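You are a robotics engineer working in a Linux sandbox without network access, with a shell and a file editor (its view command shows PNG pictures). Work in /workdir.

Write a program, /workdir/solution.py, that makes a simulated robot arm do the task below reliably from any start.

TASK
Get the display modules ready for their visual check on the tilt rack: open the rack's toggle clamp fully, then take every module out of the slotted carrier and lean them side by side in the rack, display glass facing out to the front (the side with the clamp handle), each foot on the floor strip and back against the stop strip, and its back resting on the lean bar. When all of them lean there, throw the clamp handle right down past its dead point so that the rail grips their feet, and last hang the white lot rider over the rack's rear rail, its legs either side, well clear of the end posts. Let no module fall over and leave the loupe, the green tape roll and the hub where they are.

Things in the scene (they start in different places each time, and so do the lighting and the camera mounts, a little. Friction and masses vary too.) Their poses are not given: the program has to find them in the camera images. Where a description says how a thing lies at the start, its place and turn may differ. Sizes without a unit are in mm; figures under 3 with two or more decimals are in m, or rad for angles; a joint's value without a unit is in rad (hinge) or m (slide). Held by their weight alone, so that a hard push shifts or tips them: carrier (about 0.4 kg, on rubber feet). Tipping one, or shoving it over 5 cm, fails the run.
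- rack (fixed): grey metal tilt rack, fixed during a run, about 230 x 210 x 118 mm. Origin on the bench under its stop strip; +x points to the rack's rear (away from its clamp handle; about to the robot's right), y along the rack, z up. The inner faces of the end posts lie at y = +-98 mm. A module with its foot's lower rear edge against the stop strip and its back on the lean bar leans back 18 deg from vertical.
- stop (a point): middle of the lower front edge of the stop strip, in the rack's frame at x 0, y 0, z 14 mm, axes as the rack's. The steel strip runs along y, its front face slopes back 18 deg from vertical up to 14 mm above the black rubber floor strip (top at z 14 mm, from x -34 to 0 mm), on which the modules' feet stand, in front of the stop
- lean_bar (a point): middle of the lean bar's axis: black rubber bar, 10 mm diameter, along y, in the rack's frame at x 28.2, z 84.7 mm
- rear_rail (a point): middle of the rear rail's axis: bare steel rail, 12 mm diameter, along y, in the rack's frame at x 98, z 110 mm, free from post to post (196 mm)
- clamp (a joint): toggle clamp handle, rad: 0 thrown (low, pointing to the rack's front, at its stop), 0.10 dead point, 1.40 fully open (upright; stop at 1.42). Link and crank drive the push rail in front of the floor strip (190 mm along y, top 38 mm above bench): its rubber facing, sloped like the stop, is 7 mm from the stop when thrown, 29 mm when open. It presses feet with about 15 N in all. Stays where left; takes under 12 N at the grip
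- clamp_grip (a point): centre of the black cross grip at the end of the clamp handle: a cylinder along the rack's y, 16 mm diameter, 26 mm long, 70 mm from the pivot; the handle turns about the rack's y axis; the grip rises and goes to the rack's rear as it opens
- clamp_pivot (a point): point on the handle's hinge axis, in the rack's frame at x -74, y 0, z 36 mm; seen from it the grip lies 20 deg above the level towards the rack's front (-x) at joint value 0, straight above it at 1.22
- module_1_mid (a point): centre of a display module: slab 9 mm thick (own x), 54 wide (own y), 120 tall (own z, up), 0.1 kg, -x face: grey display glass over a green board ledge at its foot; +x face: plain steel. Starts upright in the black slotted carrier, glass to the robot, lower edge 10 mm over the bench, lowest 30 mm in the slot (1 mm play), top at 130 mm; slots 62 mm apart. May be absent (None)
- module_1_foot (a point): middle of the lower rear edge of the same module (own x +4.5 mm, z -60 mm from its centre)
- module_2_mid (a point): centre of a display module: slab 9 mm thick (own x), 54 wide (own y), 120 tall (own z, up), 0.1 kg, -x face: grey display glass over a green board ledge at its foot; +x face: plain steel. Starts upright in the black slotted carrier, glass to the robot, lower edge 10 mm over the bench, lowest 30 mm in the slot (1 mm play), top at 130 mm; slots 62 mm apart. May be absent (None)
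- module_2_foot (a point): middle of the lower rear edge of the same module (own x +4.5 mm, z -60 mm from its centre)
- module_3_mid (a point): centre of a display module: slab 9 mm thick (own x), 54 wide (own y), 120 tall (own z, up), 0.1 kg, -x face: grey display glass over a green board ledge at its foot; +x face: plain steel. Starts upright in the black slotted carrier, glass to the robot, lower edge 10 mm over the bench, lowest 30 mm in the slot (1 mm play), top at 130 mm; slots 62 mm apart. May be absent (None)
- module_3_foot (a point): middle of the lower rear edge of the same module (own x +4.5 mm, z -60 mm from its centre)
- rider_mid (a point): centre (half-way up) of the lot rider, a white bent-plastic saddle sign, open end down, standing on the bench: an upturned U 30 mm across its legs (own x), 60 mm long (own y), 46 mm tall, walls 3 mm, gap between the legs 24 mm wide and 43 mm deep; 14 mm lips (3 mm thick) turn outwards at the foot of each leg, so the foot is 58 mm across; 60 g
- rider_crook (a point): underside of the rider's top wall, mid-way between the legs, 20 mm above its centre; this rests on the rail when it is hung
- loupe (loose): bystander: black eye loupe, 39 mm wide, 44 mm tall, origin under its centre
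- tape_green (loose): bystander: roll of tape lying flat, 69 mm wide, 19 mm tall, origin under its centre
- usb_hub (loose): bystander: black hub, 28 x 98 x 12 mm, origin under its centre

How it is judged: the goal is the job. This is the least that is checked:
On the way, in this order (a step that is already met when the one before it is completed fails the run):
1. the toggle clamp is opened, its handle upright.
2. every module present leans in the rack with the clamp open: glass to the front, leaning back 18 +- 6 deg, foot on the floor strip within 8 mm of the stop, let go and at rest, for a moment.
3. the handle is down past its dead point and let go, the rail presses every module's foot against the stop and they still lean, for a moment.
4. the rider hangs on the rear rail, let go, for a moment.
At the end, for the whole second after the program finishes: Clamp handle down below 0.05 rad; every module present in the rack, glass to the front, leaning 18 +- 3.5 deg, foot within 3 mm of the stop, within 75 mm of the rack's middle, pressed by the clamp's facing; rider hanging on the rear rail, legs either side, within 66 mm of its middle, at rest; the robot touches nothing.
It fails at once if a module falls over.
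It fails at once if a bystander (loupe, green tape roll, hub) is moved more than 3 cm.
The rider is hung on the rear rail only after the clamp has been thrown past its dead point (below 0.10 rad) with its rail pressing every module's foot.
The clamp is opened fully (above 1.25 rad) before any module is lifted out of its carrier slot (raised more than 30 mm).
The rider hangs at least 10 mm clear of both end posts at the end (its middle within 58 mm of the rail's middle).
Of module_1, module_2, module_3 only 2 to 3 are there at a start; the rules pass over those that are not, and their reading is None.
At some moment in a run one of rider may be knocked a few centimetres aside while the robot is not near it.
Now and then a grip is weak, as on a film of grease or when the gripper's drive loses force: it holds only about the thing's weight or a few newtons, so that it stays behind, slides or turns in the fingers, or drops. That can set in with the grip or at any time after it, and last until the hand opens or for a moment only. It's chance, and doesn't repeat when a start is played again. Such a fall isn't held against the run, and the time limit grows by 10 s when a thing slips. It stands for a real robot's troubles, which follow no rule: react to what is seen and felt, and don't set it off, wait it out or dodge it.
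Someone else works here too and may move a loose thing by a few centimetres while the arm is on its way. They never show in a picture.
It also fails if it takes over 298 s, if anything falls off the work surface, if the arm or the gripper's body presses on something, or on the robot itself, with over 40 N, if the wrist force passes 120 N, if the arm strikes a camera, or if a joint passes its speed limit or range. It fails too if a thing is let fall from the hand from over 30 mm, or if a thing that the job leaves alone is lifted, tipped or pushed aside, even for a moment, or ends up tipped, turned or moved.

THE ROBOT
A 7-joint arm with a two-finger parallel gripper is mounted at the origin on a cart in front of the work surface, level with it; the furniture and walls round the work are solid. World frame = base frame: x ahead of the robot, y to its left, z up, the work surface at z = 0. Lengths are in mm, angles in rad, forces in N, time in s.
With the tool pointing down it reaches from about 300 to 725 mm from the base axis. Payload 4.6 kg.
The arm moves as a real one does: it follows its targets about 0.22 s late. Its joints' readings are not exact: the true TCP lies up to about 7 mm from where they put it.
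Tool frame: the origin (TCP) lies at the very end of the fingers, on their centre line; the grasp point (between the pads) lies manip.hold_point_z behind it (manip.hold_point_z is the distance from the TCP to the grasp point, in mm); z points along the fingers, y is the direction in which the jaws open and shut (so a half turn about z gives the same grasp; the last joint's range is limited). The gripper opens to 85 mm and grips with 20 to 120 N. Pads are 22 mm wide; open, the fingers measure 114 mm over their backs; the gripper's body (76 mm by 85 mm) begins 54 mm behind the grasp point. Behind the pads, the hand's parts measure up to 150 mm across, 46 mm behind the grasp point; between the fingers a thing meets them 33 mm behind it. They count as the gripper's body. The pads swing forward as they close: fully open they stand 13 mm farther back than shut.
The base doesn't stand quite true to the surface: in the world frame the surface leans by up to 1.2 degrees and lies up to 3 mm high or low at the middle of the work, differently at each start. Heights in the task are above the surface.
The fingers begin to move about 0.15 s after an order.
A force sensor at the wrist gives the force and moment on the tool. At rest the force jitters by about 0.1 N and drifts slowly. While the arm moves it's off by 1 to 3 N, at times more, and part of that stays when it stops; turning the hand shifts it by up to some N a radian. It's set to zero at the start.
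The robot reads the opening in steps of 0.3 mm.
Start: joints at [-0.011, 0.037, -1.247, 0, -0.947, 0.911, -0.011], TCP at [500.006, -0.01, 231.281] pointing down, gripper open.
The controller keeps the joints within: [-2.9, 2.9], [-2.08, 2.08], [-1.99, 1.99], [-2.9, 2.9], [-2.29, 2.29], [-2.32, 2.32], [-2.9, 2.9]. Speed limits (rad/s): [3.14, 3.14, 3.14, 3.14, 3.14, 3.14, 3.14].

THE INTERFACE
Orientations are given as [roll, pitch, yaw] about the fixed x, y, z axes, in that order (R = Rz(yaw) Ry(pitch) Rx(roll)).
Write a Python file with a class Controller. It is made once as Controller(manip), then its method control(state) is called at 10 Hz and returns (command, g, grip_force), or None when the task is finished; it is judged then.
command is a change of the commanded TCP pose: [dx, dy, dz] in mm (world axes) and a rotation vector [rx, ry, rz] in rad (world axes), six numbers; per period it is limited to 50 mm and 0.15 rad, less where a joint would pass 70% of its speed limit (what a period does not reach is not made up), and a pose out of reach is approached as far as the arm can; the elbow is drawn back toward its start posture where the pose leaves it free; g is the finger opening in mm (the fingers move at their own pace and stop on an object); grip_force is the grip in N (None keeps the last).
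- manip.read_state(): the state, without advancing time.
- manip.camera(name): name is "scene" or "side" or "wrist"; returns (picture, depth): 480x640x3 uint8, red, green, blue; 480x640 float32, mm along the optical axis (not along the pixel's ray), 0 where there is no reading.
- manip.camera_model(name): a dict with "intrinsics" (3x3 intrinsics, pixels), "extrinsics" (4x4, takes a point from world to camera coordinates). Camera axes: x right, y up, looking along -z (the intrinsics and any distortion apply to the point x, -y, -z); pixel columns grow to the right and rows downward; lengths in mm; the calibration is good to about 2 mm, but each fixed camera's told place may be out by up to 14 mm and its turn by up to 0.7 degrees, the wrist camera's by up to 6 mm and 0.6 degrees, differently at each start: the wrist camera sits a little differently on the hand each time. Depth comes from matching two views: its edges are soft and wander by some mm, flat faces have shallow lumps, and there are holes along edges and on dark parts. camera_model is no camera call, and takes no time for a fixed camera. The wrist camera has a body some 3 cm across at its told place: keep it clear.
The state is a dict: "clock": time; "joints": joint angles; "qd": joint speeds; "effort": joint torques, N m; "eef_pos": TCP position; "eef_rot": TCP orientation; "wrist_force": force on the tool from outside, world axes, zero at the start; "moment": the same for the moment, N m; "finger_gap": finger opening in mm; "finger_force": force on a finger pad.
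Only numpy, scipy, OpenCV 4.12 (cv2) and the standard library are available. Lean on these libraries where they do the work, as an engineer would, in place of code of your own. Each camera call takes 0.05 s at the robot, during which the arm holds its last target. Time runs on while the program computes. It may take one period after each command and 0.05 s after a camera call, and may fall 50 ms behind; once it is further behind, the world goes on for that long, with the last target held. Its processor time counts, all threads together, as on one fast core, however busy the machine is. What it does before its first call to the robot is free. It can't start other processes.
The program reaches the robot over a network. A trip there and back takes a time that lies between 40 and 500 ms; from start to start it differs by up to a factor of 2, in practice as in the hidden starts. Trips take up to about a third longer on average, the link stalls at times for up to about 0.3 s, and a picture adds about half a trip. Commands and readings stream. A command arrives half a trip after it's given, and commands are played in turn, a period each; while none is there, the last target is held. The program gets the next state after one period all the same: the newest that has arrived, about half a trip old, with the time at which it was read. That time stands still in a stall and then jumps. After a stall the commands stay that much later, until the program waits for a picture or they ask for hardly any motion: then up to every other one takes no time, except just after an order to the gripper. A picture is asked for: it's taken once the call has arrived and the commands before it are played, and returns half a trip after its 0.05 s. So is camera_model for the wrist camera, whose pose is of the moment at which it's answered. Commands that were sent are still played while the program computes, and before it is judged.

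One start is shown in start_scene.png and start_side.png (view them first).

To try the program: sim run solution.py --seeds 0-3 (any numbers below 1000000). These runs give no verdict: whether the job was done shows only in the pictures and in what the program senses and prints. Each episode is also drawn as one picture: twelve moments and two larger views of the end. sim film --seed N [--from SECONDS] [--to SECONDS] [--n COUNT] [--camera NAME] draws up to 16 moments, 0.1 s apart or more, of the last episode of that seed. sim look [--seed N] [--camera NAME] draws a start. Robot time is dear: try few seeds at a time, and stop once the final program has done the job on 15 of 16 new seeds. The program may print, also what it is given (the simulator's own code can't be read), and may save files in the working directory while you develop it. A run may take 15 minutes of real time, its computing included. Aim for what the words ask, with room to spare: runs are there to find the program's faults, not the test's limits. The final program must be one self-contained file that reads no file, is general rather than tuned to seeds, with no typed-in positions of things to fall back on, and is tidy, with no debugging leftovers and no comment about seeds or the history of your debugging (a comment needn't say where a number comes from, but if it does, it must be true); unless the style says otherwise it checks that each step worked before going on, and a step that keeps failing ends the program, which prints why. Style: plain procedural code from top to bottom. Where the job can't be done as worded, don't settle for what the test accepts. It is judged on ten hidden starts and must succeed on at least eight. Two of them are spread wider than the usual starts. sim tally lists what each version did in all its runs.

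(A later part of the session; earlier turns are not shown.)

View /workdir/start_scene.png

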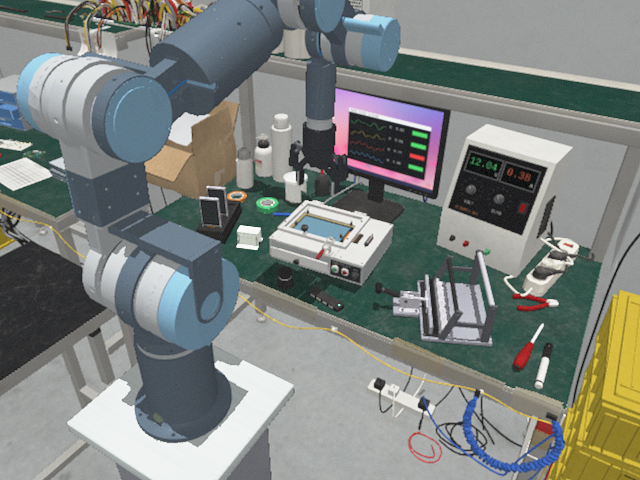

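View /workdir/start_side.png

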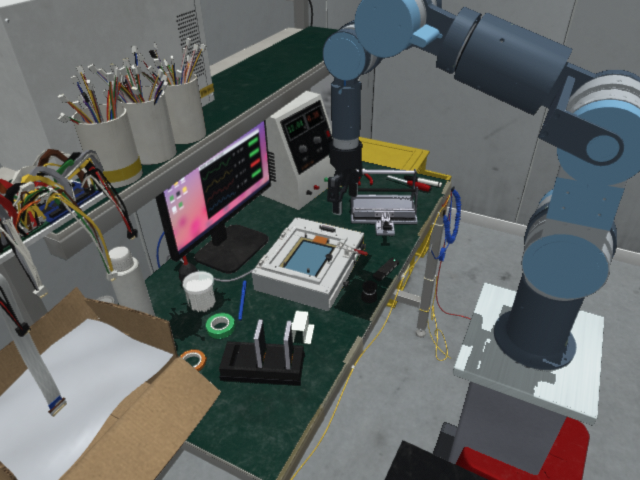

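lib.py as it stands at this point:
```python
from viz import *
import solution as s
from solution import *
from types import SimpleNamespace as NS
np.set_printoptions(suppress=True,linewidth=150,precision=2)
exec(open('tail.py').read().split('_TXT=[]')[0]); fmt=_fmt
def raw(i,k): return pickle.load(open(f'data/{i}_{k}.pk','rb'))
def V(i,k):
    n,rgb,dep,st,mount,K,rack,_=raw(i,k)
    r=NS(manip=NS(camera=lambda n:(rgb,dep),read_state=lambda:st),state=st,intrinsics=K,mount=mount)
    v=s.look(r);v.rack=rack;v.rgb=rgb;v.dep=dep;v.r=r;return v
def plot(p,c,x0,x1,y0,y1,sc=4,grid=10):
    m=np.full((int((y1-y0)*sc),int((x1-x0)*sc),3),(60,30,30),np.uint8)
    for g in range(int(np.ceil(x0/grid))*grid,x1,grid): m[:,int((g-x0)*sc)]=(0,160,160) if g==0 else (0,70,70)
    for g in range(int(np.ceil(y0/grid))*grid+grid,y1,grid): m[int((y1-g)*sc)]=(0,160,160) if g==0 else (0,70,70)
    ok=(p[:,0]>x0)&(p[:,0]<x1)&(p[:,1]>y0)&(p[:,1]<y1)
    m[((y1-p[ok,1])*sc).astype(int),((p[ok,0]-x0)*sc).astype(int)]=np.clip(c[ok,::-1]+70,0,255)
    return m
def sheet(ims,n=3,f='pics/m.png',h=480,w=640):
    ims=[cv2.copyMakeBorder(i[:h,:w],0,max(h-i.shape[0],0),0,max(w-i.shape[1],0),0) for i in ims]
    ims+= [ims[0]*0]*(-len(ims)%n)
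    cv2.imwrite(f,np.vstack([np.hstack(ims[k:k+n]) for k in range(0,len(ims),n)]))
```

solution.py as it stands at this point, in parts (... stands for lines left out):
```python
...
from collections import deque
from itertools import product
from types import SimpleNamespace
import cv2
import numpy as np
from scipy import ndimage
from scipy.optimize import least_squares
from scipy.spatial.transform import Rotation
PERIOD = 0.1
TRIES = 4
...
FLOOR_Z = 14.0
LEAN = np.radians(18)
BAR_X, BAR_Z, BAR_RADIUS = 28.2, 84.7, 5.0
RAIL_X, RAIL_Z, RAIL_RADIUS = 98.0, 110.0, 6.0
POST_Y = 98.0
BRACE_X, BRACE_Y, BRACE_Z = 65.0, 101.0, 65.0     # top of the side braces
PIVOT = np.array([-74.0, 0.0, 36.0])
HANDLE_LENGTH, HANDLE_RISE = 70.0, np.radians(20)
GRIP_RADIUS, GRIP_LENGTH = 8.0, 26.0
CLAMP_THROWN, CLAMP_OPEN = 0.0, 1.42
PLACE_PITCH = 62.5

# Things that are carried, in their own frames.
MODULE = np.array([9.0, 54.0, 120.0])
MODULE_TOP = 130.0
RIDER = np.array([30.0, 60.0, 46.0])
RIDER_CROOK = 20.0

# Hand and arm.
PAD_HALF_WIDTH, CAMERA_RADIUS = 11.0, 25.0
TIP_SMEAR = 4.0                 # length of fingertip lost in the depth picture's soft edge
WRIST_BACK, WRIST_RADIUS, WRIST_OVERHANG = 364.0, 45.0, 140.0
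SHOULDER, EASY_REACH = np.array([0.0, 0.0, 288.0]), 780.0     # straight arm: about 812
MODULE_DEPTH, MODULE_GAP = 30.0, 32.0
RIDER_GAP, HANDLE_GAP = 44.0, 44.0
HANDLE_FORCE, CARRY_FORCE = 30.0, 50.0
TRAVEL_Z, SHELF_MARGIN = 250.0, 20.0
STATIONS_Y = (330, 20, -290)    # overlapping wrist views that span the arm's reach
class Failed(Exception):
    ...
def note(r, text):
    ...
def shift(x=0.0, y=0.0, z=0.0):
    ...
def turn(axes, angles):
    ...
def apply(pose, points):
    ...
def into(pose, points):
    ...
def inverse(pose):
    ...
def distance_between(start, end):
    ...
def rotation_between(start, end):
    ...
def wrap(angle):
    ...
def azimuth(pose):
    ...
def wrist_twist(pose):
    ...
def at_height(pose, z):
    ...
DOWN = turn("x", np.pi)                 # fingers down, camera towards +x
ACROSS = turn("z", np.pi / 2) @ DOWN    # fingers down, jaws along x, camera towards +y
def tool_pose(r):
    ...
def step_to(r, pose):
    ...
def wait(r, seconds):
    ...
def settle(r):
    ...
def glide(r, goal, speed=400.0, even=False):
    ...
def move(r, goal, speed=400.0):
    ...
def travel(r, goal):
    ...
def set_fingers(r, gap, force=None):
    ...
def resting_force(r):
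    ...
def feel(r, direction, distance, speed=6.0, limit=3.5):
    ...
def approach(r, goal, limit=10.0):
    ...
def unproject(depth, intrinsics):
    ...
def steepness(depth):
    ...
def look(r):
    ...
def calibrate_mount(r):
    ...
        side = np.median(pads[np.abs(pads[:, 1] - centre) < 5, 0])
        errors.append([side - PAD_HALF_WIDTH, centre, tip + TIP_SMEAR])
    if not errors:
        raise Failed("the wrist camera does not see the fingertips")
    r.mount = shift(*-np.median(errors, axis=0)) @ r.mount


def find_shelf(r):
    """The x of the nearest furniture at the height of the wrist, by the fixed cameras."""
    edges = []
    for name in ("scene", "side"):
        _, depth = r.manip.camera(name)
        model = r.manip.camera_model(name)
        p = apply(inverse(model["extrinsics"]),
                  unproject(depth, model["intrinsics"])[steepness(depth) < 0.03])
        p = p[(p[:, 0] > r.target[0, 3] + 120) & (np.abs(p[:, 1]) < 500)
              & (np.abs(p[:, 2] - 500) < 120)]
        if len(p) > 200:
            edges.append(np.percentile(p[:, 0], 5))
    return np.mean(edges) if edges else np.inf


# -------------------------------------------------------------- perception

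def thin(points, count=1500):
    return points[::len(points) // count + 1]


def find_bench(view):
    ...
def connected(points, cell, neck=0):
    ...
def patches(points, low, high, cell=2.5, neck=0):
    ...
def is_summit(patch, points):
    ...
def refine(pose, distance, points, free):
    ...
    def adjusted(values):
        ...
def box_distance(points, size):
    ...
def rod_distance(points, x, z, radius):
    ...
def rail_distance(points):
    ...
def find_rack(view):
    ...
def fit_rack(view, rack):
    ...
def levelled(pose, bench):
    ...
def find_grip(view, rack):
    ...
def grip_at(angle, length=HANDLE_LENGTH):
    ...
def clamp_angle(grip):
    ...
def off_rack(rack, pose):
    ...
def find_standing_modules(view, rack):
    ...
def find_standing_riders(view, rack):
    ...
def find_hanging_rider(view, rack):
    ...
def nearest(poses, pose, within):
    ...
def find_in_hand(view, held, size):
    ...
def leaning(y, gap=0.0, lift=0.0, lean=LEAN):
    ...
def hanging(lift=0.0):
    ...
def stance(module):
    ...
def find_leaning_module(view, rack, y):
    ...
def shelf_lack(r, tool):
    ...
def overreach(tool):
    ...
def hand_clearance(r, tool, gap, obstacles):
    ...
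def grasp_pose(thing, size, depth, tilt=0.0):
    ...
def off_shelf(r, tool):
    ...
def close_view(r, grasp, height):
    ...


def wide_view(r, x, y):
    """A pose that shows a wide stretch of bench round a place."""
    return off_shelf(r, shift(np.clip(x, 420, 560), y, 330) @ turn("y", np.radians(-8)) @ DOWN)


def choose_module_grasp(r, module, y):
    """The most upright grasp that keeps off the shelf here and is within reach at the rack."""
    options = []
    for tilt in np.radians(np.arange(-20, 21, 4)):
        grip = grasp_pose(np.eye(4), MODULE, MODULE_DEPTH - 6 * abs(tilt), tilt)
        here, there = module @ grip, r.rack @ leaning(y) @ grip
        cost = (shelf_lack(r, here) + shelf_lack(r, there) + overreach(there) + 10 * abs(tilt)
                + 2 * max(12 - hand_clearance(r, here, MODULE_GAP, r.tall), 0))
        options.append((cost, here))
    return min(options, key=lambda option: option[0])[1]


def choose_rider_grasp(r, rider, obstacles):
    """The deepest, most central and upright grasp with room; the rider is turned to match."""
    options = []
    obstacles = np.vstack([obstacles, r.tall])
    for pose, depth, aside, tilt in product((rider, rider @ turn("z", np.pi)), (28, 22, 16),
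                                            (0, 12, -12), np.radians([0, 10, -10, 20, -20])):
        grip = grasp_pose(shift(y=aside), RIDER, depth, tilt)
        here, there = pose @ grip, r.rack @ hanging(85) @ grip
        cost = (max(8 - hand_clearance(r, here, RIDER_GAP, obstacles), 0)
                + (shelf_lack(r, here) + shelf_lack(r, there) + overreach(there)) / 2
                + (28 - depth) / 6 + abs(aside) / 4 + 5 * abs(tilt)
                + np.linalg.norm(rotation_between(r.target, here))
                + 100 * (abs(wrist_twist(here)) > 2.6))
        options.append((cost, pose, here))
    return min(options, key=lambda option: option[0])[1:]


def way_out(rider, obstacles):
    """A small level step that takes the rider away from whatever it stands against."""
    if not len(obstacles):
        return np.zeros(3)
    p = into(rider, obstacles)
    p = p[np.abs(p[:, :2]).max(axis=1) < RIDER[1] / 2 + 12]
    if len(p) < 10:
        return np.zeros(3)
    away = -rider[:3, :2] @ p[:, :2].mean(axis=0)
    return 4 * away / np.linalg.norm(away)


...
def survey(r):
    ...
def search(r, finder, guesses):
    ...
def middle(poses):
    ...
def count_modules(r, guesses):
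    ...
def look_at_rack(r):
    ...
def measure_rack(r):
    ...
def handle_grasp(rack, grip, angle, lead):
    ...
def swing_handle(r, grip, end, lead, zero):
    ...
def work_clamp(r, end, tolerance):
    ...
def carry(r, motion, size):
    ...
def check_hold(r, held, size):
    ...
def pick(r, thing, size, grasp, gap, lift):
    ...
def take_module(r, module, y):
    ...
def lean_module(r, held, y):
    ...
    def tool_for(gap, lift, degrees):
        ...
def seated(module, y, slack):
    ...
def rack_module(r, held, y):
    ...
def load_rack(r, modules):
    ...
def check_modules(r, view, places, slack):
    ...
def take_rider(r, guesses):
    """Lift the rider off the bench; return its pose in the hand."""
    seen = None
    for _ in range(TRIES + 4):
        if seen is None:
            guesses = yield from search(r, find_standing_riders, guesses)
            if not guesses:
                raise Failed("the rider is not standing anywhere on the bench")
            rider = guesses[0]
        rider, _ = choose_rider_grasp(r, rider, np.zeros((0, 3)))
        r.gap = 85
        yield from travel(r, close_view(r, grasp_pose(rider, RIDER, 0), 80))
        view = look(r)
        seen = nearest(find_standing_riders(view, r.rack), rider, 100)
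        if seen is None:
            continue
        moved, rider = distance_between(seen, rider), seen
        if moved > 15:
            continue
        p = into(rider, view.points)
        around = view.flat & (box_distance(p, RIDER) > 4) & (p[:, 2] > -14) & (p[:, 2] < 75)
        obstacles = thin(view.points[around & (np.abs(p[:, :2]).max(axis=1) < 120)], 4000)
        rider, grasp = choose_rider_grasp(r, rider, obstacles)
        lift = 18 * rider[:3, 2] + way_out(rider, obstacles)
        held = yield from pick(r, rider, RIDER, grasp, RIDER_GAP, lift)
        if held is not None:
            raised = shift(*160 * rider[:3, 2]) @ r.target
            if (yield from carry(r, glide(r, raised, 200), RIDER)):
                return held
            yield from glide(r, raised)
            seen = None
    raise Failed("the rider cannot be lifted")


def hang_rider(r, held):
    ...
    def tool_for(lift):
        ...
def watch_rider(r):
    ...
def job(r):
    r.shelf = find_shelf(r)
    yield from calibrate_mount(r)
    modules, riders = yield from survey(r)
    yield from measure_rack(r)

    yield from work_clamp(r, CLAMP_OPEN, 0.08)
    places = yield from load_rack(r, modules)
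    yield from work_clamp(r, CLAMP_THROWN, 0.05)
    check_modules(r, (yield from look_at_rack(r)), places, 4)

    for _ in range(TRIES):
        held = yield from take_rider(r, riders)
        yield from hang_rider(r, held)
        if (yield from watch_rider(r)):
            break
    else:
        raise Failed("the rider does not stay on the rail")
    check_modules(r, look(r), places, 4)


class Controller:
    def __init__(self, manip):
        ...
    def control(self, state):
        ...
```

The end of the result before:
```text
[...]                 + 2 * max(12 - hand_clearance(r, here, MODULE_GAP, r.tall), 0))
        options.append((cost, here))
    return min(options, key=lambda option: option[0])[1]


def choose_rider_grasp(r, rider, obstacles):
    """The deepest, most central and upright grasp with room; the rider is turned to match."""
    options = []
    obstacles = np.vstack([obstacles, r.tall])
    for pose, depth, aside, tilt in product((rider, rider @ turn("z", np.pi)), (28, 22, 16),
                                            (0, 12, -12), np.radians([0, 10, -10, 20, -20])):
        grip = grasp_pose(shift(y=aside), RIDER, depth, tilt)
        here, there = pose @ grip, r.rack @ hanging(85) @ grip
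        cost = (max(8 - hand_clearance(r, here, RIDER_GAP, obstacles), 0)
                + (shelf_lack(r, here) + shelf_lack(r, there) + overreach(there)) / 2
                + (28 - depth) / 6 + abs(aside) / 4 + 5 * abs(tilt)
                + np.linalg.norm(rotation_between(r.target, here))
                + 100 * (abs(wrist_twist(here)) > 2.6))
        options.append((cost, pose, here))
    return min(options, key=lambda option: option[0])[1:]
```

```bash
cd /workdir; for r in 200-203 204-207; do sim run solution.py --seeds $r; done > final1.txt; grep -v -E 'drawn|printed' final1.txt | sed 's/(forces smoothed.*limit)//'
```

```text
seed 200: ran (143.93 s, 0.52 s of it while the program computed)
  peaks : {'wrist_N': 52.83, 'joint_speed': 0.52}
     27.2 s: clamp handle at 1.43 rad
     39.6 s: what the hand holds has shifted by 2 mm
     66.2 s: the grip did not hold; letting go to grip again
     74.2 s: what the hand holds has shifted by 19 mm
     74.5 s: the grip did not hold; letting go to grip again
     98.3 s: modules in the rack (mm, deg): y 31 gap 0.2 lean 18.0; y -30 gap -0.4 lean 17.6
    114.1 s: clamp handle at 0.00 rad
    117.3 s: modules in the rack (mm, deg): y 31 gap 0.2 lean 18.2; y -31 gap -1.3 lean 17.3
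    142.4 s: rider at rest on the rail, 4 mm from its middle
    142.6 s: modules in the rack (mm, deg): y 30 gap 0.0 lean 18.1; y -30 gap -1.1 lean 17.5
    Job done.
seed 201: ran (158.66 s, 0.51 s of it while the program computed)
  peaks : {'wrist_N': 51.22, 'joint_speed': 0.42}; upsets: ['rider knocked at 38.1 s']
     26.6 s: clamp handle at 1.40 rad
     91.4 s: what the hand holds has shifted by 3 mm
    101.8 s: modules in the rack (mm, deg): y 60 gap 0.9 lean 18.2; y -0 gap 1.0 lean 18.6; y -62 gap -0.3 lean 17.8
    117.1 s: clamp handle at 0.02 rad
    120.4 s: modules in the rack (mm, deg): y 60 gap 0.3 lean 17.9; y -0 gap 0.3 lean 18.2; y -62 gap 0.1 lean 18.2
    132.7 s: what the hand holds has shifted by 18 mm
    133.1 s: the grip did not hold; letting go to grip again
    157.1 s: rider at rest on the rail, 2 mm from its middle
    157.3 s: modules in the rack (mm, deg): y 60 gap 0.7 lean 18.0; y -0 gap 0.9 lean 18.6; y -62 gap 0.8 lean 18.6
    Job done.
seed 202: ran (148.84 s, 0.38 s of it while the program computed)
  peaks : {'wrist_N': 49.17, 'joint_speed': 0.56}; upsets: ['rider knocked at 19.1 s']
     26.6 s: clamp handle at 1.39 rad
    103.6 s: modules in the rack (mm, deg): y 61 gap 0.9 lean 17.7; y 1 gap 1.6 lean 18.2; y -62 gap 0.7 lean 18.1
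    119.0 s: clamp handle at 0.01 rad
    122.3 s: modules in the rack (mm, deg): y 61 gap 0.7 lean 17.7; y 1 gap 1.8 lean 18.4; y -62 gap 1.0 lean 18.3
    147.3 s: rider at rest on the rail, 3 mm from its middle
    147.5 s: modules in the rack (mm, deg): y 61 gap 1.4 lean 17.9; y 0 gap 2.0 lean 18.5; y -62 gap 1.2 lean 18.4
    Job done.
seed 203: ran (160.78 s, 0.62 s of it while the program computed)
  peaks : {'wrist_N': 47.07, 'joint_speed': 0.56}; upsets: ['rider knocked at 23.1 s', 'rider was moved 23 mm at 35.1 s']
     26.9 s: clamp handle at 1.43 rad
     89.6 s: what the hand holds has shifted by 3 mm
    106.2 s: modules in the rack (mm, deg): y 61 gap 0.7 lean 17.9; y 1 gap 0.5 lean 18.3; y -58 gap 0.7 lean 18.5
    121.8 s: clamp handle at 0.02 rad
    124.9 s: modules in the rack (mm, deg): y 62 gap 0.4 lean 17.9; y 1 gap 0.1 lean 17.9; y -59 gap -0.0 lean 18.1
    137.3 s: the grip did not hold; letting go to grip again
    159.3 s: rider at rest on the rail, 3 mm from its middle
    159.4 s: modules in the rack (mm, deg): y 62 gap 0.8 lean 18.0; y 1 gap -0.0 lean 17.8; y -59 gap -0.4 lean 17.9
    Job done.
4 run
seed 204: ran (132.54 s, 0.38 s of it while the program computed)
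  peaks : {'wrist_N': 35.58, 'joint_speed': 0.58}; upsets: ['rider knocked at 49.4 s']
     26.6 s: clamp handle at 1.41 rad
     77.7 s: modules in the rack (mm, deg): y 30 gap 0.5 lean 18.0; y -31 gap 1.5 lean 18.5
     93.1 s: clamp handle at 0.00 rad
     96.2 s: modules in the rack (mm, deg): y 29 gap 0.4 lean 18.2; y -31 gap 1.1 lean 18.4
    108.7 s: what the hand holds has shifted by 18 mm
    108.9 s: the grip did not hold; letting go to grip again
    131.1 s: rider at rest on the rail, 3 mm from its middle
    131.2 s: modules in the rack (mm, deg): y 29 gap 0.4 lean 18.1; y -31 gap 1.2 lean 18.6
    Job done.
seed 205: ran (154.92 s, 0.33 s of it while the program computed)
  peaks : {'wrist_N': 52.0, 'joint_speed': 0.42}; upsets: ['rider was moved 21 mm at 33.8 s', 'rider knocked at 43.7 s']
     27.9 s: clamp handle at 1.41 rad
    107.5 s: modules in the rack (mm, deg): y 60 gap 0.5 lean 17.9; y 1 gap 0.1 lean 18.2; y -62 gap -0.5 lean 18.2
    123.4 s: clamp handle at 0.01 rad
    126.8 s: modules in the rack (mm, deg): y 60 gap 0.6 lean 18.1; y 1 gap -0.6 lean 18.0; y -62 gap 0.3 lean 18.8
    153.4 s: rider at rest on the rail, 3 mm from its middle
    153.6 s: modules in the rack (mm, deg): y 60 gap 0.3 lean 17.7; y 1 gap -0.1 lean 18.1; y -61 gap -0.9 lean 17.9
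    Job done.
seed 206: stopped at 110.07 s: the arm or the gripper's body pressed on something with over 40 N (arm wrist1 on cup_r1_c3) (110.07 s, 0.17 s of it while the program computed)
  peaks : {'wrist_N': 44.72, 'joint_speed': 0.42}; upsets: ['rider was moved 22 mm at 38.1 s', 'rider knocked at 51.0 s']
     28.2 s: clamp handle at 1.42 rad
     83.7 s: modules in the rack (mm, deg): y 30 gap 1.2 lean 18.4; y -30 gap 0.8 lean 18.5
     99.3 s: clamp handle at 0.01 rad
    102.6 s: modules in the rack (mm, deg): y 30 gap 1.0 lean 18.4; y -30 gap 0.4 lean 18.4
seed 207: ran (149.82 s, 0.25 s of it while the program computed)
  peaks : {'wrist_N': 51.28, 'joint_speed': 0.55}; upsets: ['rider knocked at 7.4 s', 'rider was moved 16 mm at 32.0 s']
     26.6 s: clamp handle at 1.42 rad
     38.6 s: what the hand holds has shifted by 2 mm
    104.4 s: modules in the rack (mm, deg): y 61 gap 1.8 lean 18.5; y 1 gap 1.6 lean 18.5; y -62 gap 2.9 lean 19.3
    120.1 s: clamp handle at 0.01 rad
    123.4 s: modules in the rack (mm, deg): y 61 gap 0.9 lean 18.2; y -0 gap 1.5 lean 18.5; y -61 gap 1.3 lean 18.7
    148.3 s: rider at rest on the rail, 2 mm from its middle
    148.5 s: modules in the rack (mm, deg): y 61 gap 2.2 lean 18.8; y 0 gap 1.8 lean 18.6; y -62 gap 2.1 lean 18.8
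    Job done.
4 run
```

```bash
cd /workdir; sim film --seed 206 --from 105 --to 110.1 --n 6 --camera side;  sim film --seed 206 --from 105 --to 110.1 --n 6 --camera wrist; ls -t pics | head -5
```

```text
picture: /workdir/pics/part_2_206.png
picture: /workdir/pics/part_3_206.png
part_3_206.png
part_2_206.png
film_44_207.png
film_44_206.png
film_44_205.png
```

View /workdir/pics/part_2_206.png

View /workdir/pics/part_3_206.png

View /workdir/pics/film_44_206.png

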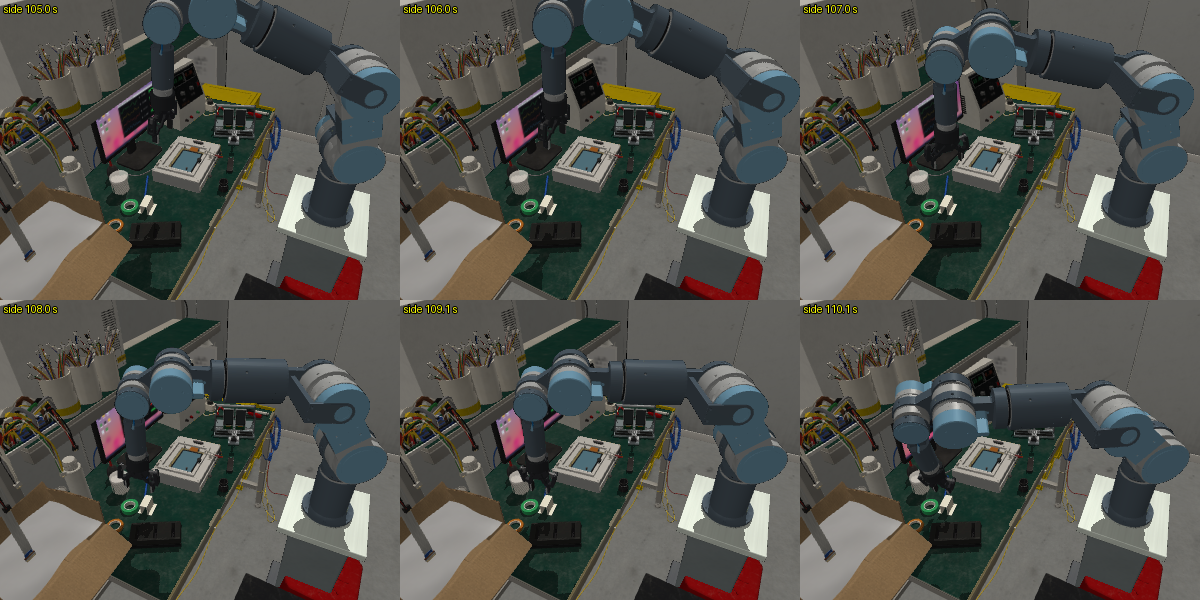

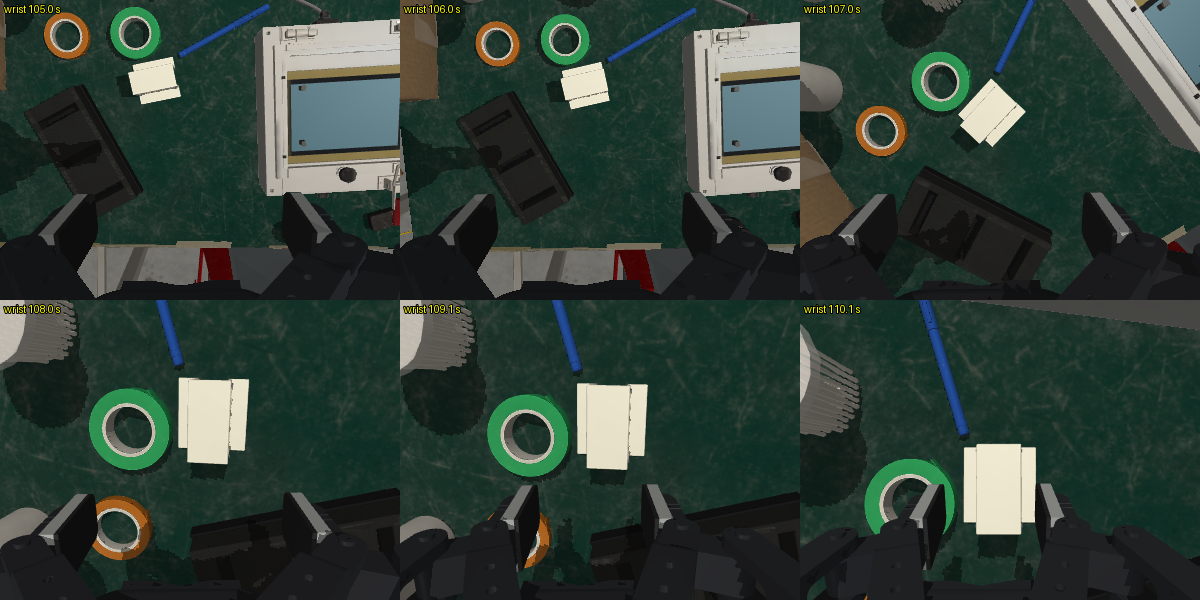

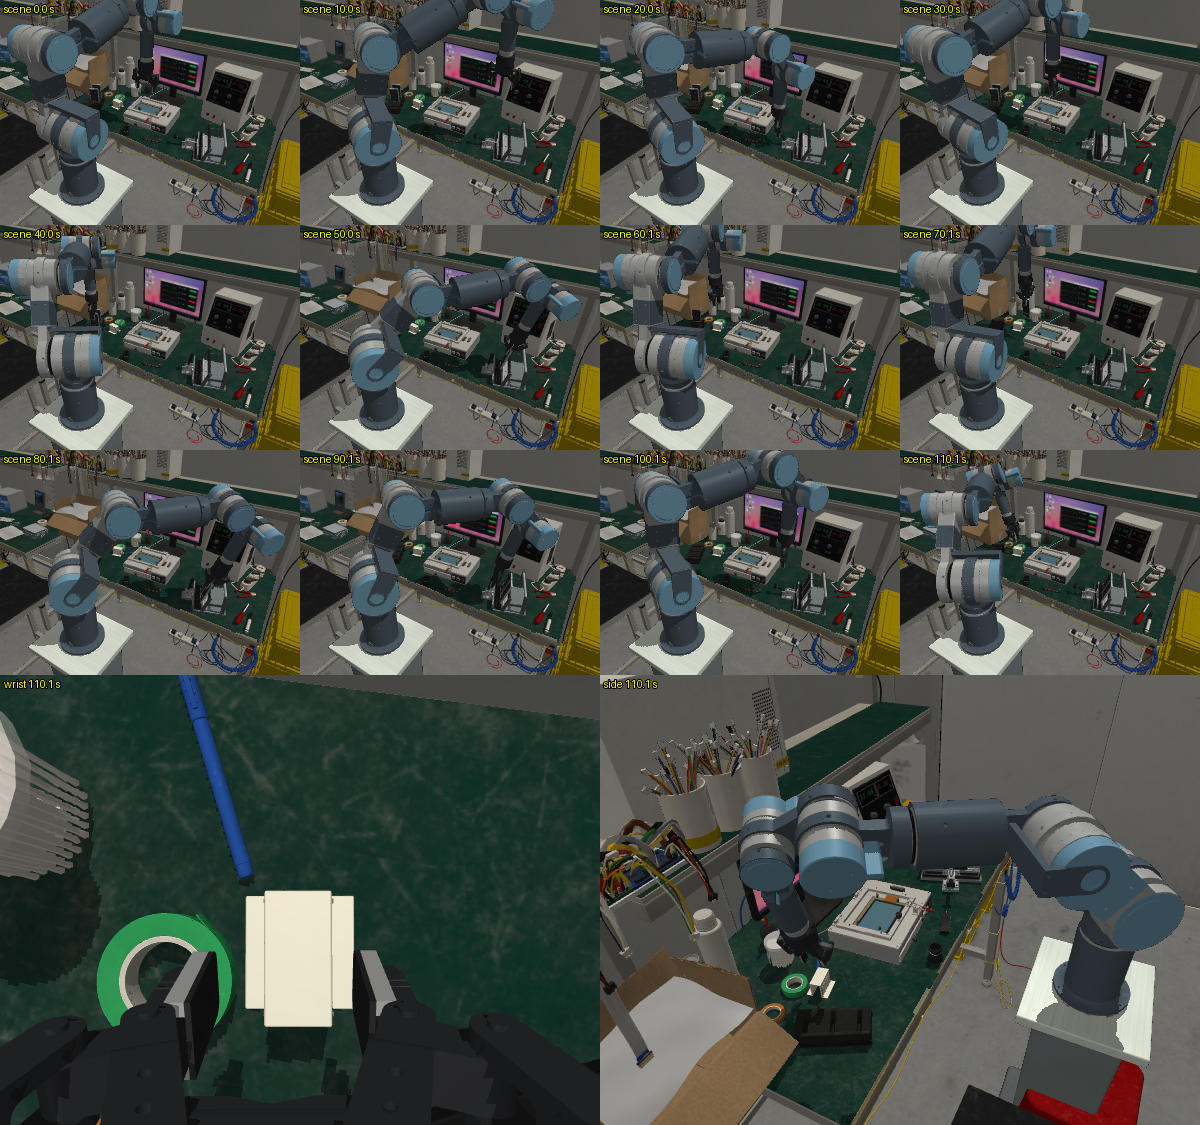

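```bash
cd /workdir; (cat solution.py; cat <<'E'
def job(r):
    r.shelf=find_shelf(r);print(r.shelf)
    yield from calibrate_mount(r)
    r.gap=85
    for y in (260,-250):
        yield from move(r, shift(540,y,500)@turn("y",np.radians(-55))@DOWN)
        look(r);print(r.state['clock'],r.state['joints'])
DROP=[]
E
cat tail.py) > probe.py; sim run probe.py --seeds 206; grep -h find_shelf data/0*.txt | awk '{print $4}' | sort -u | tr '\n' ' '
python3 -c "
from lib import *
import os
I=os.path.basename(max(glob.glob('data/*.txt'),key=os.path.getmtime))[:-4];o=[];o2=[];o3=[]
for k in (5,6):
    v=V(I,k);o.append(v.rgb[...,::-1]);m=(v.points[:,2]>380)&(v.points[:,0]>620)
    o2.append(plot(v.points[m][:,[0,2]],v.colours[m],650,850,380,620,2,20));o3.append(plot(v.points[m][:,[1,0]],v.colours[m],-20 if k==5 else -540,620 if k==5 else 100,650,850,1,20))
    p=v.points[m];print(np.percentile(p[:,0],[.1,1,5,20]))
    for y in range(-500,560,40):
        q=p[abs(p[:,1]-y)<20]
        if len(q)>50: print(y,np.percentile(q[:,0],1).round(),q[np.argsort(q[:,0])[len(q)//100],2].round(),end=' | ')
sheet([o[0],o2[0],o3[0],o[1],o2[1],o3[1]])"
```

View /workdir/pics/m.png

```text
seed 206: ran (13.7 s)
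  peaks (forces smoothed over 0.04 s; joint_speed as a share of its limit): {'wrist_N': 0.61, 'joint_speed': 0.69}
  printed:
    id 082234570
    712.781190722905
    7.2833 [ 1.01919819 -0.43154366 -1.51743651 -0.77862481 -0.87078713  0.58706997
      0.86068889]
    12.3417 [-1.05921906 -0.46632373 -1.51951025  0.79772497 -0.90119303  0.60527115
     -0.86267839]
    Job done.
seed 206 drawn, picture: /workdir/pics/film_45_206.png
1 run
710.47 712.78 713.87 714.51 715.48 715.51 718.27 718.33 719.08 720.62 720.95 722.39 723.35 723.73 724.46 726.37 727.41 733.78 [716.12 717.27 718.42 720.29]
60 722.0 468.0 | 100 721.0 460.0 | 140 720.0 460.0 | 180 719.0 467.0 | 220 719.0 465.0 | 260 718.0 465.0 | 300 718.0 462.0 | 340 717.0 463.0 | 380 717.0 465.0 | 420 716.0 459.0 | 460 717.0 457.0 | [716.79 717.61 718.52 719.8 ]
-460 720.0 431.0 | -420 719.0 461.0 | -380 718.0 464.0 | -340 718.0 459.0 | -300 718.0 462.0 | -260 718.0 461.0 | -220 718.0 463.0 | -180 718.0 457.0 | -140 717.0 462.0 | -100 717.0 458.0 | -60 718.0 459.0 | -20 794.0 463.0 |
```

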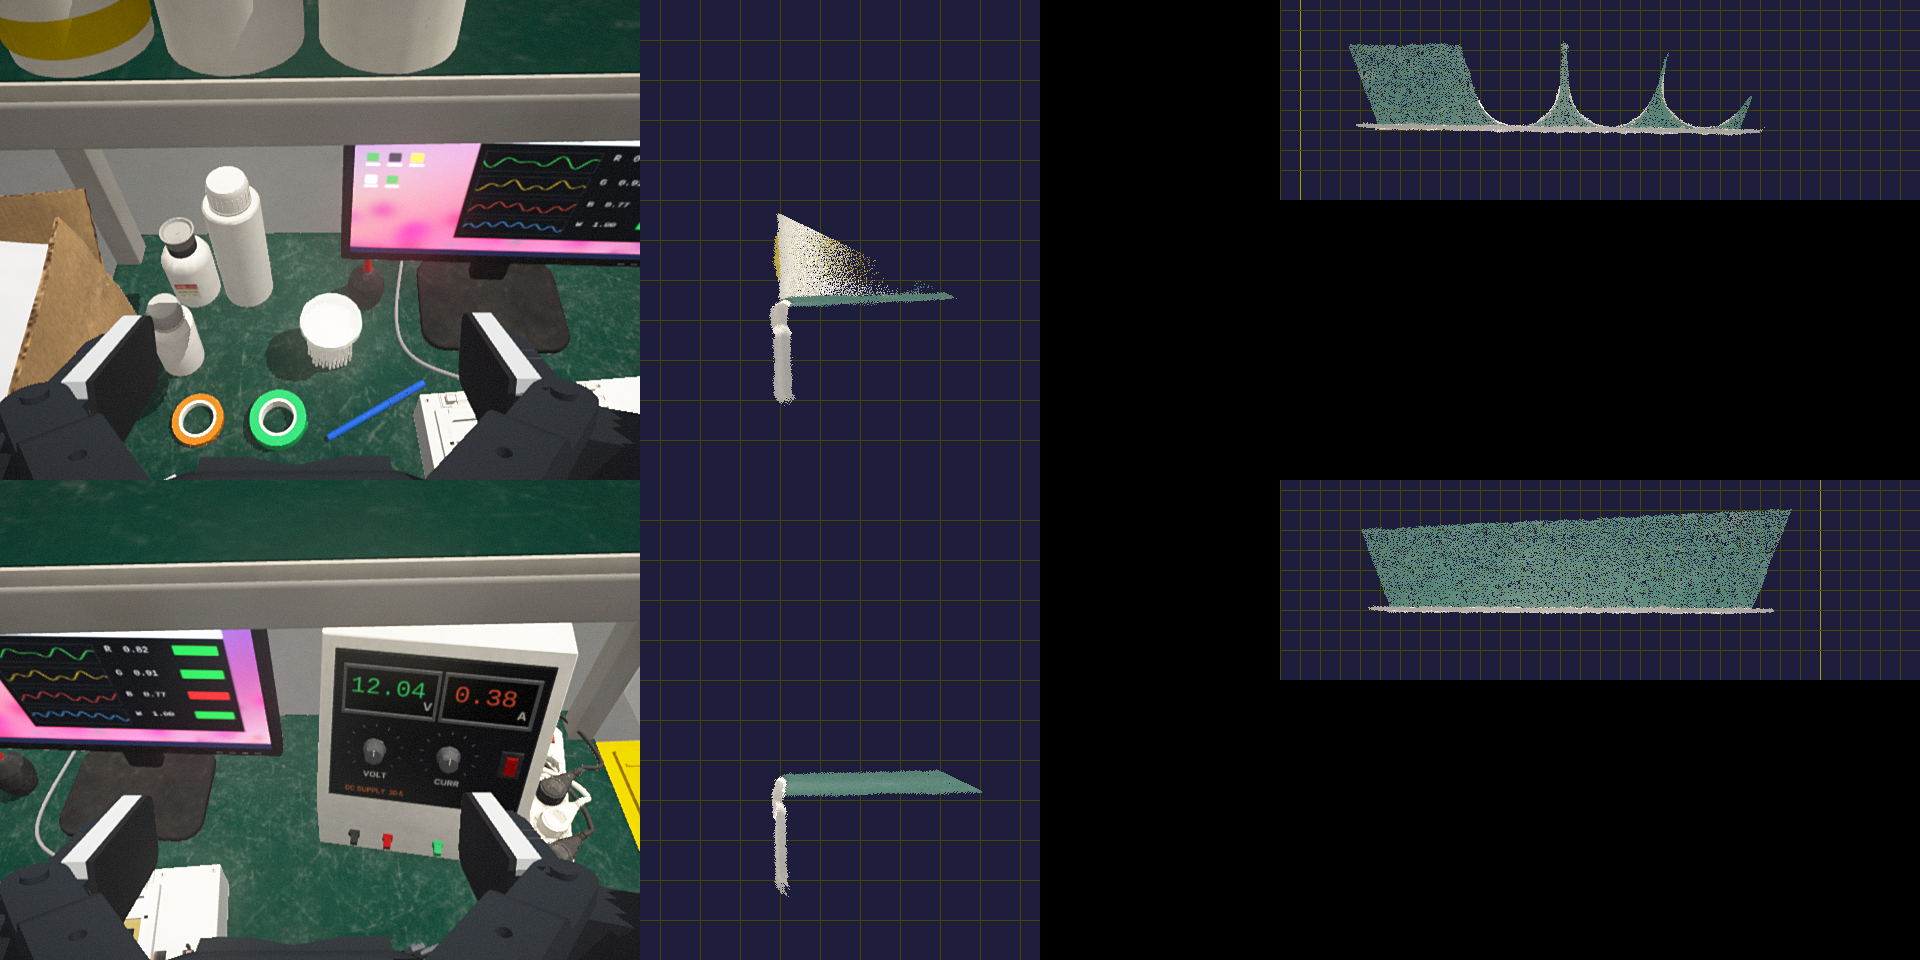

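```bash
cd /workdir; cat > t2.py <<'E'
from lib import *
from scipy.spatial.transform import Rotation as Rot
AX=np.array([[0,0,1],[0,1,0],[0,-1,0],[0,0,1],[0,-1,0],[0,1,0],[0,0,1.]])
rows=[]
for f in glob.glob('data/0*.log'):
    L=pickle.load(open(f,'rb'));mx=(0,)
    for st,T,g,n in L[::3]:
        T=shift(*st['eef_pos'])@turn('xyz',st['eef_rot']);w=apply(T,[0,0,-364])
        if w[0]<520: continue
        R=Rot.identity()
        for i in range(5): R=R*Rot.from_rotvec(AX[i]*st['joints'][i])
        a=R.apply([0,-1,0]);true=w[0]+max(140*a[0],-50*a[0])+45*np.sqrt(1-a[0]**2)
        m=[]
        for b in (364,440,500):
            h=azimuth(T@shift(z=-b));m.append(w[0]+45*np.cos(h)+max(140*np.sin(h),-50*np.sin(h)))
        rows.append([true,*m,w[1]]);mx=max(mx,(true.round(),m[0].round(),st['clock'],tuple(w.round().tolist()),n[1:3]))
    print(f,mx)
r=np.array(rows)
for sgn in (1,-1):
  q=r[(r[:,0]>670)&(r[:,4]*sgn>0)];e=q[:,1:4]-q[:,:1];print(len(q),e.min(0),e.max(0))
E
python3 t2.py
```

```text
data/064050966.log (np.float64(689.0), np.float64(690.0), 125.2833, (590.0, 274.0, 535.0), ['take_rider', 'travel'])
data/072052469.log (np.float64(646.0), np.float64(646.0), 52.4333, (580.0, -437.0, 457.0), ['load_rack', 'rack_module'])
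data/065039289.log (np.float64(617.0), np.float64(616.0), 41.8333, (555.0, -253.0, 559.0), ['rack_module', 'lean_module'])
data/070226953.log (np.float64(670.0), np.float64(670.0), 52.5, (605.0, -394.0, 467.0), ['rack_module', 'look_at_rack'])
data/070226565.log (np.float64(720.0), np.float64(721.0), 55.1833, (656.0, -429.0, 482.0), ['rack_module', 'look_at_rack'])
data/073331693.log (np.float64(692.0), np.float64(693.0), 61.5667, (579.0, 378.0, 544.0), ['load_rack', 'take_module'])
data/064050367.log (np.float64(712.0), np.float64(713.0), 120.5, (626.0, 209.0, 535.0), ['take_rider', 'travel'])
data/072053610.log (np.float64(697.0), np.float64(698.0), 106.2583, (602.0, 251.0, 496.0), ['take_rider', 'pick'])
data/072809980.log (np.float64(701.0), np.float64(701.0), 85.7167, (585.0, 401.0, 550.0), ['load_rack', 'take_module'])
data/065038664.log (np.float64(706.0), np.float64(706.0), 54.575, (641.0, -441.0, 475.0), ['rack_module', 'look_at_rack'])
data/065039443.log (0,)
data/065038396.log (0,)
data/082234570.log (0,)
data/073837198.log (np.float64(685.0), np.float64(686.0), 65.825, (620.0, -482.0, 470.0), ['load_rack', 'rack_module'])
data/072052356.log (np.float64(674.0), np.float64(675.0), 87.7333, (566.0, 326.0, 476.0), ['load_rack', 'take_module'])
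data/070944599.log (np.float64(702.0), np.float64(704.0), 115.6833, (615.0, 216.0, 532.0), ['hang_rider', 'carry'])
data/072809863.log (np.float64(665.0), np.float64(666.0), 51.375, (600.0, -449.0, 440.0), ['load_rack', 'rack_module'])
data/070943523.log (np.float64(685.0), np.float64(685.0), 53.5333, (619.0, -460.0, 474.0), ['rack_module', 'look_at_rack'])
data/071856745.log (np.float64(632.0), np.float64(632.0), 23.6083, (566.0, -386.0, 434.0), ['work_clamp', 'set_fingers'])
data/064050615.log (np.float64(705.0), np.float64(702.0), 99.5667, (610.0, 230.0, 396.0), ['take_rider', 'move'])
data/072809200.log (np.float64(707.0), np.float64(708.0), 144.4833, (625.0, 184.0, 407.0), ['take_rider', 'carry'])
474 [-3.16 -3.55 -7.33] [14.34 10.2   6.72]
245 [-0.25 -0.27 -0.28] [2.2  2.53 2.74]
```

```bash
cd /workdir; python3 -c "
from lib import *
v=V('082234570',5);c=v.colours;m=(c[:,1]>150)&(c[:,1]>1.5*c[:,0])&(v.points[:,2]<40);t=np.percentile(v.points[m],[2,98],axis=0).mean(0);print(t)
r=NS(shelf=712.8)
for d in ((-62,-25),(-55,-25)):
  rd=shift(t[0]+d[0],t[1]+d[1],23)@turn('z',np.radians(12+180))
  for tilt in (0,10,20,-20):
    T=grasp_pose(rd,RIDER,22,np.radians(tilt));print(T[:3,3],tilt,apply(T,[0,0,-364]),shelf_lack(r,T)+692.8)
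"
```

```text
[699.5  313.01  15.68]
[637.5  288.01  24.  ] 0 [637.5  288.01 388.  ] 736.1526711269568
[637.5  288.01  24.  ] 10 [624.36 349.83 382.47] 732.0532296718388
[637.5  288.01  24.  ] 20 [611.62 409.78 366.05] 726.9308319588332
[637.5  288.01  24.  ] -20 [663.39 166.23 366.05] 741.0680449231186
[644.5  288.01  24.  ] 0 [644.5  288.01 388.  ] 742.7066216990341
[644.5  288.01  24.  ] 10 [631.36 349.83 382.47] 738.5773226053759
[644.5  288.01  24.  ] 20 [618.62 409.78 366.05] 733.450048608242
[644.5  288.01  24.  ] -20 [670.39 166.23 366.05] 747.7602185990921
```

```bash
cd /workdir; python3 - <<'E'
s=open('solution.py').read()
def sub(a,b,new):
    global s
    i=s.index(a);j=s.index(b,i);s=s[:i]+new+s[j:]
def rep(a,b):
    global s
    assert s.count(a)==1,a
    s=s.replace(a,b)
sub("def find_shelf(","# -------------------------------------------------------------- perception",'''def find_shelf(r):
    """Look ahead for the x of the nearest furniture at the height of the wrist."""
    r.gap = 85
    yield from move(r, shift(520, 0, 500) @ turn("y", np.radians(-55)) @ DOWN)
    p = look(r).points
    p = p[(p[:, 0] > r.target[0, 3] + 80) & (p[:, 2] > WRIST_BACK)]
    return np.percentile(p[:, 0], 2) if len(p) > 500 else np.inf


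''')
rep('''    r.shelf = find_shelf(r)
    yield from calibrate_mount(r)
''','''    yield from calibrate_mount(r)
    r.shelf = yield from find_shelf(r)
''')
rep('''        options.append((cost, here))
    return min(options, key=lambda option: option[0])[1]
''','''        options.append((cost, here))
    return cheapest(r, options, "module")[0]
''')
rep('''def choose_module_grasp(''','''def cheapest(r, options, name):
    """The best of (cost, tool pose, ...) options that keep the wrist off the shelf."""
    options = [option for option in options if shelf_lack(r, option[1]) < SHELF_MARGIN - 5]
    if not options:
        raise Failed(f"the {name} stands too far under the shelf to be gripped")
    return min(options, key=lambda option: option[0])[1:]


def choose_module_grasp(''')
sub("def choose_rider_grasp(","def way_out(",'''def turning_cost(r, tool):
    return np.linalg.norm(rotation_between(r.target, tool)) + 100 * (abs(wrist_twist(tool)) > 2.6)


def rocked(rider, angle):
    """The rider as pads that lean across its legs will rock it onto one lip."""
    hinge = shift(np.sign(angle) * RIDER_FOOT / 2, 0, 8)
    return rider @ hinge @ turn("y", angle) @ inverse(hinge)


def choose_rider_grasp(r, rider, obstacles):
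    """The deepest, most central and upright grasp with room: tool, rider once gripped, gap."""
    options = []
    obstacles = np.vstack([obstacles, r.tall])
    for pose, rock, depth, aside, tilt in product(
            (rider, rider @ turn("z", np.pi)), np.radians([0, 5, 10, 15]), (28, 22, 16),
            (0, 12, -12), np.radians([0, 10, -10, 20, -20])):
        gripped = rocked(pose, -np.sign(pose[0, 0]) * rock)     # leans towards the robot
        grip, gap = grasp_pose(shift(y=aside), RIDER, depth, tilt), RIDER_GAP + 25 * rock
        here, there = gripped @ grip, r.rack @ hanging(85) @ grip
        cost = (max(8 - hand_clearance(r, here, gap, obstacles), 0)
                + shelf_lack(r, here) + shelf_lack(r, there) + overreach(there) / 2
                + (28 - depth) / 6 + abs(aside) / 4 + 5 * abs(tilt) + 25 * rock
                + turning_cost(r, here))
        options.append((cost, here, gripped, gap))
    return cheapest(r, options, "rider")


''')
rep("RIDER_CROOK = 20.0","RIDER_CROOK, RIDER_FOOT = 20.0, 58.0")
rep('''        rider, _ = choose_rider_grasp(r, rider, np.zeros((0, 3)))
        r.gap = 85
        yield from travel(r, close_view(r, grasp_pose(rider, RIDER, 0), 80))
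''','''        above = min((grasp_pose(rider @ turn("z", heading), RIDER, 0) for heading in (0, np.pi)),
                    key=lambda tool: turning_cost(r, tool))
        r.gap = 85
        yield from travel(r, close_view(r, above, 80))
''')
rep('''        rider, grasp = choose_rider_grasp(r, rider, obstacles)
''','''        grasp, gripped, gap = choose_rider_grasp(r, rider, obstacles)
''')
rep("pick(r, rider, RIDER, grasp, RIDER_GAP, lift)","pick(r, gripped, RIDER, grasp, gap, lift)")
open('solution.py','w').write(s)
E
awk 'length>100' solution.py; python3 -c "
from lib import *
import time
v=V('070944599',23);r=v.r;r.rack=v.rack;r.shelf=718;r.tall=np.zeros((0,3))
for x,y,yaw in ((640,288,12),(660,340,-10),(680,340,0),(660,200,30),(670,300,45),(670,300,-45),(600,300,0),(500,200,20)):
    rd=shift(x,y,23)@turn('z',np.radians(yaw));r.target=close_view(r,grasp_pose(rd@turn('z',np.pi),RIDER,0),80);t=time.time()
    try: g,p,gap=choose_rider_grasp(r,rd,np.random.rand(4000,3));print(x,y,yaw,fmt(g),fmt(p),round(gap),round(shelf_lack(r,g),1),'view',round(shelf_lack(r,r.target),1),round(time.time()-t,2))
    except Failed as e: print(x,y,yaw,e)
r.target=shift(500,0,200)@DOWN
for x,y,yaw in ((586,397,21),(605,430,30),(620,400,10),(630,330,-10),(600,460,35)):
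  for py in(-62.5,-31):
    m=shift(x,y,70)@turn('z',np.radians(yaw))
    try: g=choose_module_grasp(r,m,py);print(x,y,yaw,fmt(g),round(shelf_lack(r,g)),round(shelf_lack(r,close_view(r,grasp_pose(m,MODULE,0),55))))
    except Failed as e: print(x,y,yaw,e)
"
```

```text
640 288 12 [[641.8 288.4  23.2] [-170.    0.  -78.]] [[640.9 288.2  28.2] [   0.   10. -168.]] 48 0 view 0 0.45
660 340 -10 [[661.8 339.7  23.2] [-169.8    9.8  -98.2]] [[660.9 339.8  28.2] [  0.  10. 170.]] 48 0 view 0 0.43
680 340 0 [[682.4 340.   25.9] [-165.    0.  -90.]] [[681.1 340.   30.8] [  0.  15. 180.]] 51 0 view 0 0.43
660 200 30 [[660.9 200.5  20.6] [-174.9  -10.   -60.9]] [[660.5 200.3  25.6] [   0.    5. -150.]] 46 0 view 0 0.41
670 300 45 [[670. 300.  18.] [180. -20. -45.]] [[670. 300.  23.] [   0.    0. -135.]] 44 0 view 0 0.4
670 300 -45 [[670. 300.  18.] [180. -20.  45.]] [[670. 300.  23.] [  0.   0. -45.]] 44 0 view 0 0.44
600 300 0 [[600. 300.  18.] [180.  10. -90.]] [[600. 300.  23.] [  0.   0. 180.]] 44 0 view 0 0.45
500 200 20 [[500. 200.  18.] [180.   0. -70.]] [[500. 200.  23.] [   0.    0. -160.]] 44 0 view 0 0.44
586 397 21 [[586.  397.  100.4] [180.   4. 111.]] 0 0
586 397 21 [[586.  397.  100.4] [180.   4. 111.]] 0 0
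605 430 30 [[605.  430.  101.3] [180.  12. 120.]] 0 0
605 430 30 [[605.  430.  101.3] [180.  12. 120.]] 0 0
620 400 10 the module stands too far under the shelf to be gripped
620 400 10 the module stands too far under the shelf to be gripped
630 330 -10 [[630.  330.  102.1] [180. -20.  80.]] 0 0
630 330 -10 [[630.  330.  102.1] [180. -20.  80.]] 0 0
600 460 35 [[600.  460.  100.8] [-180.    8.  125.]] 0 0
600 460 35 [[600.  460.  100.8] [-180.    8.  125.]] 0 0
```

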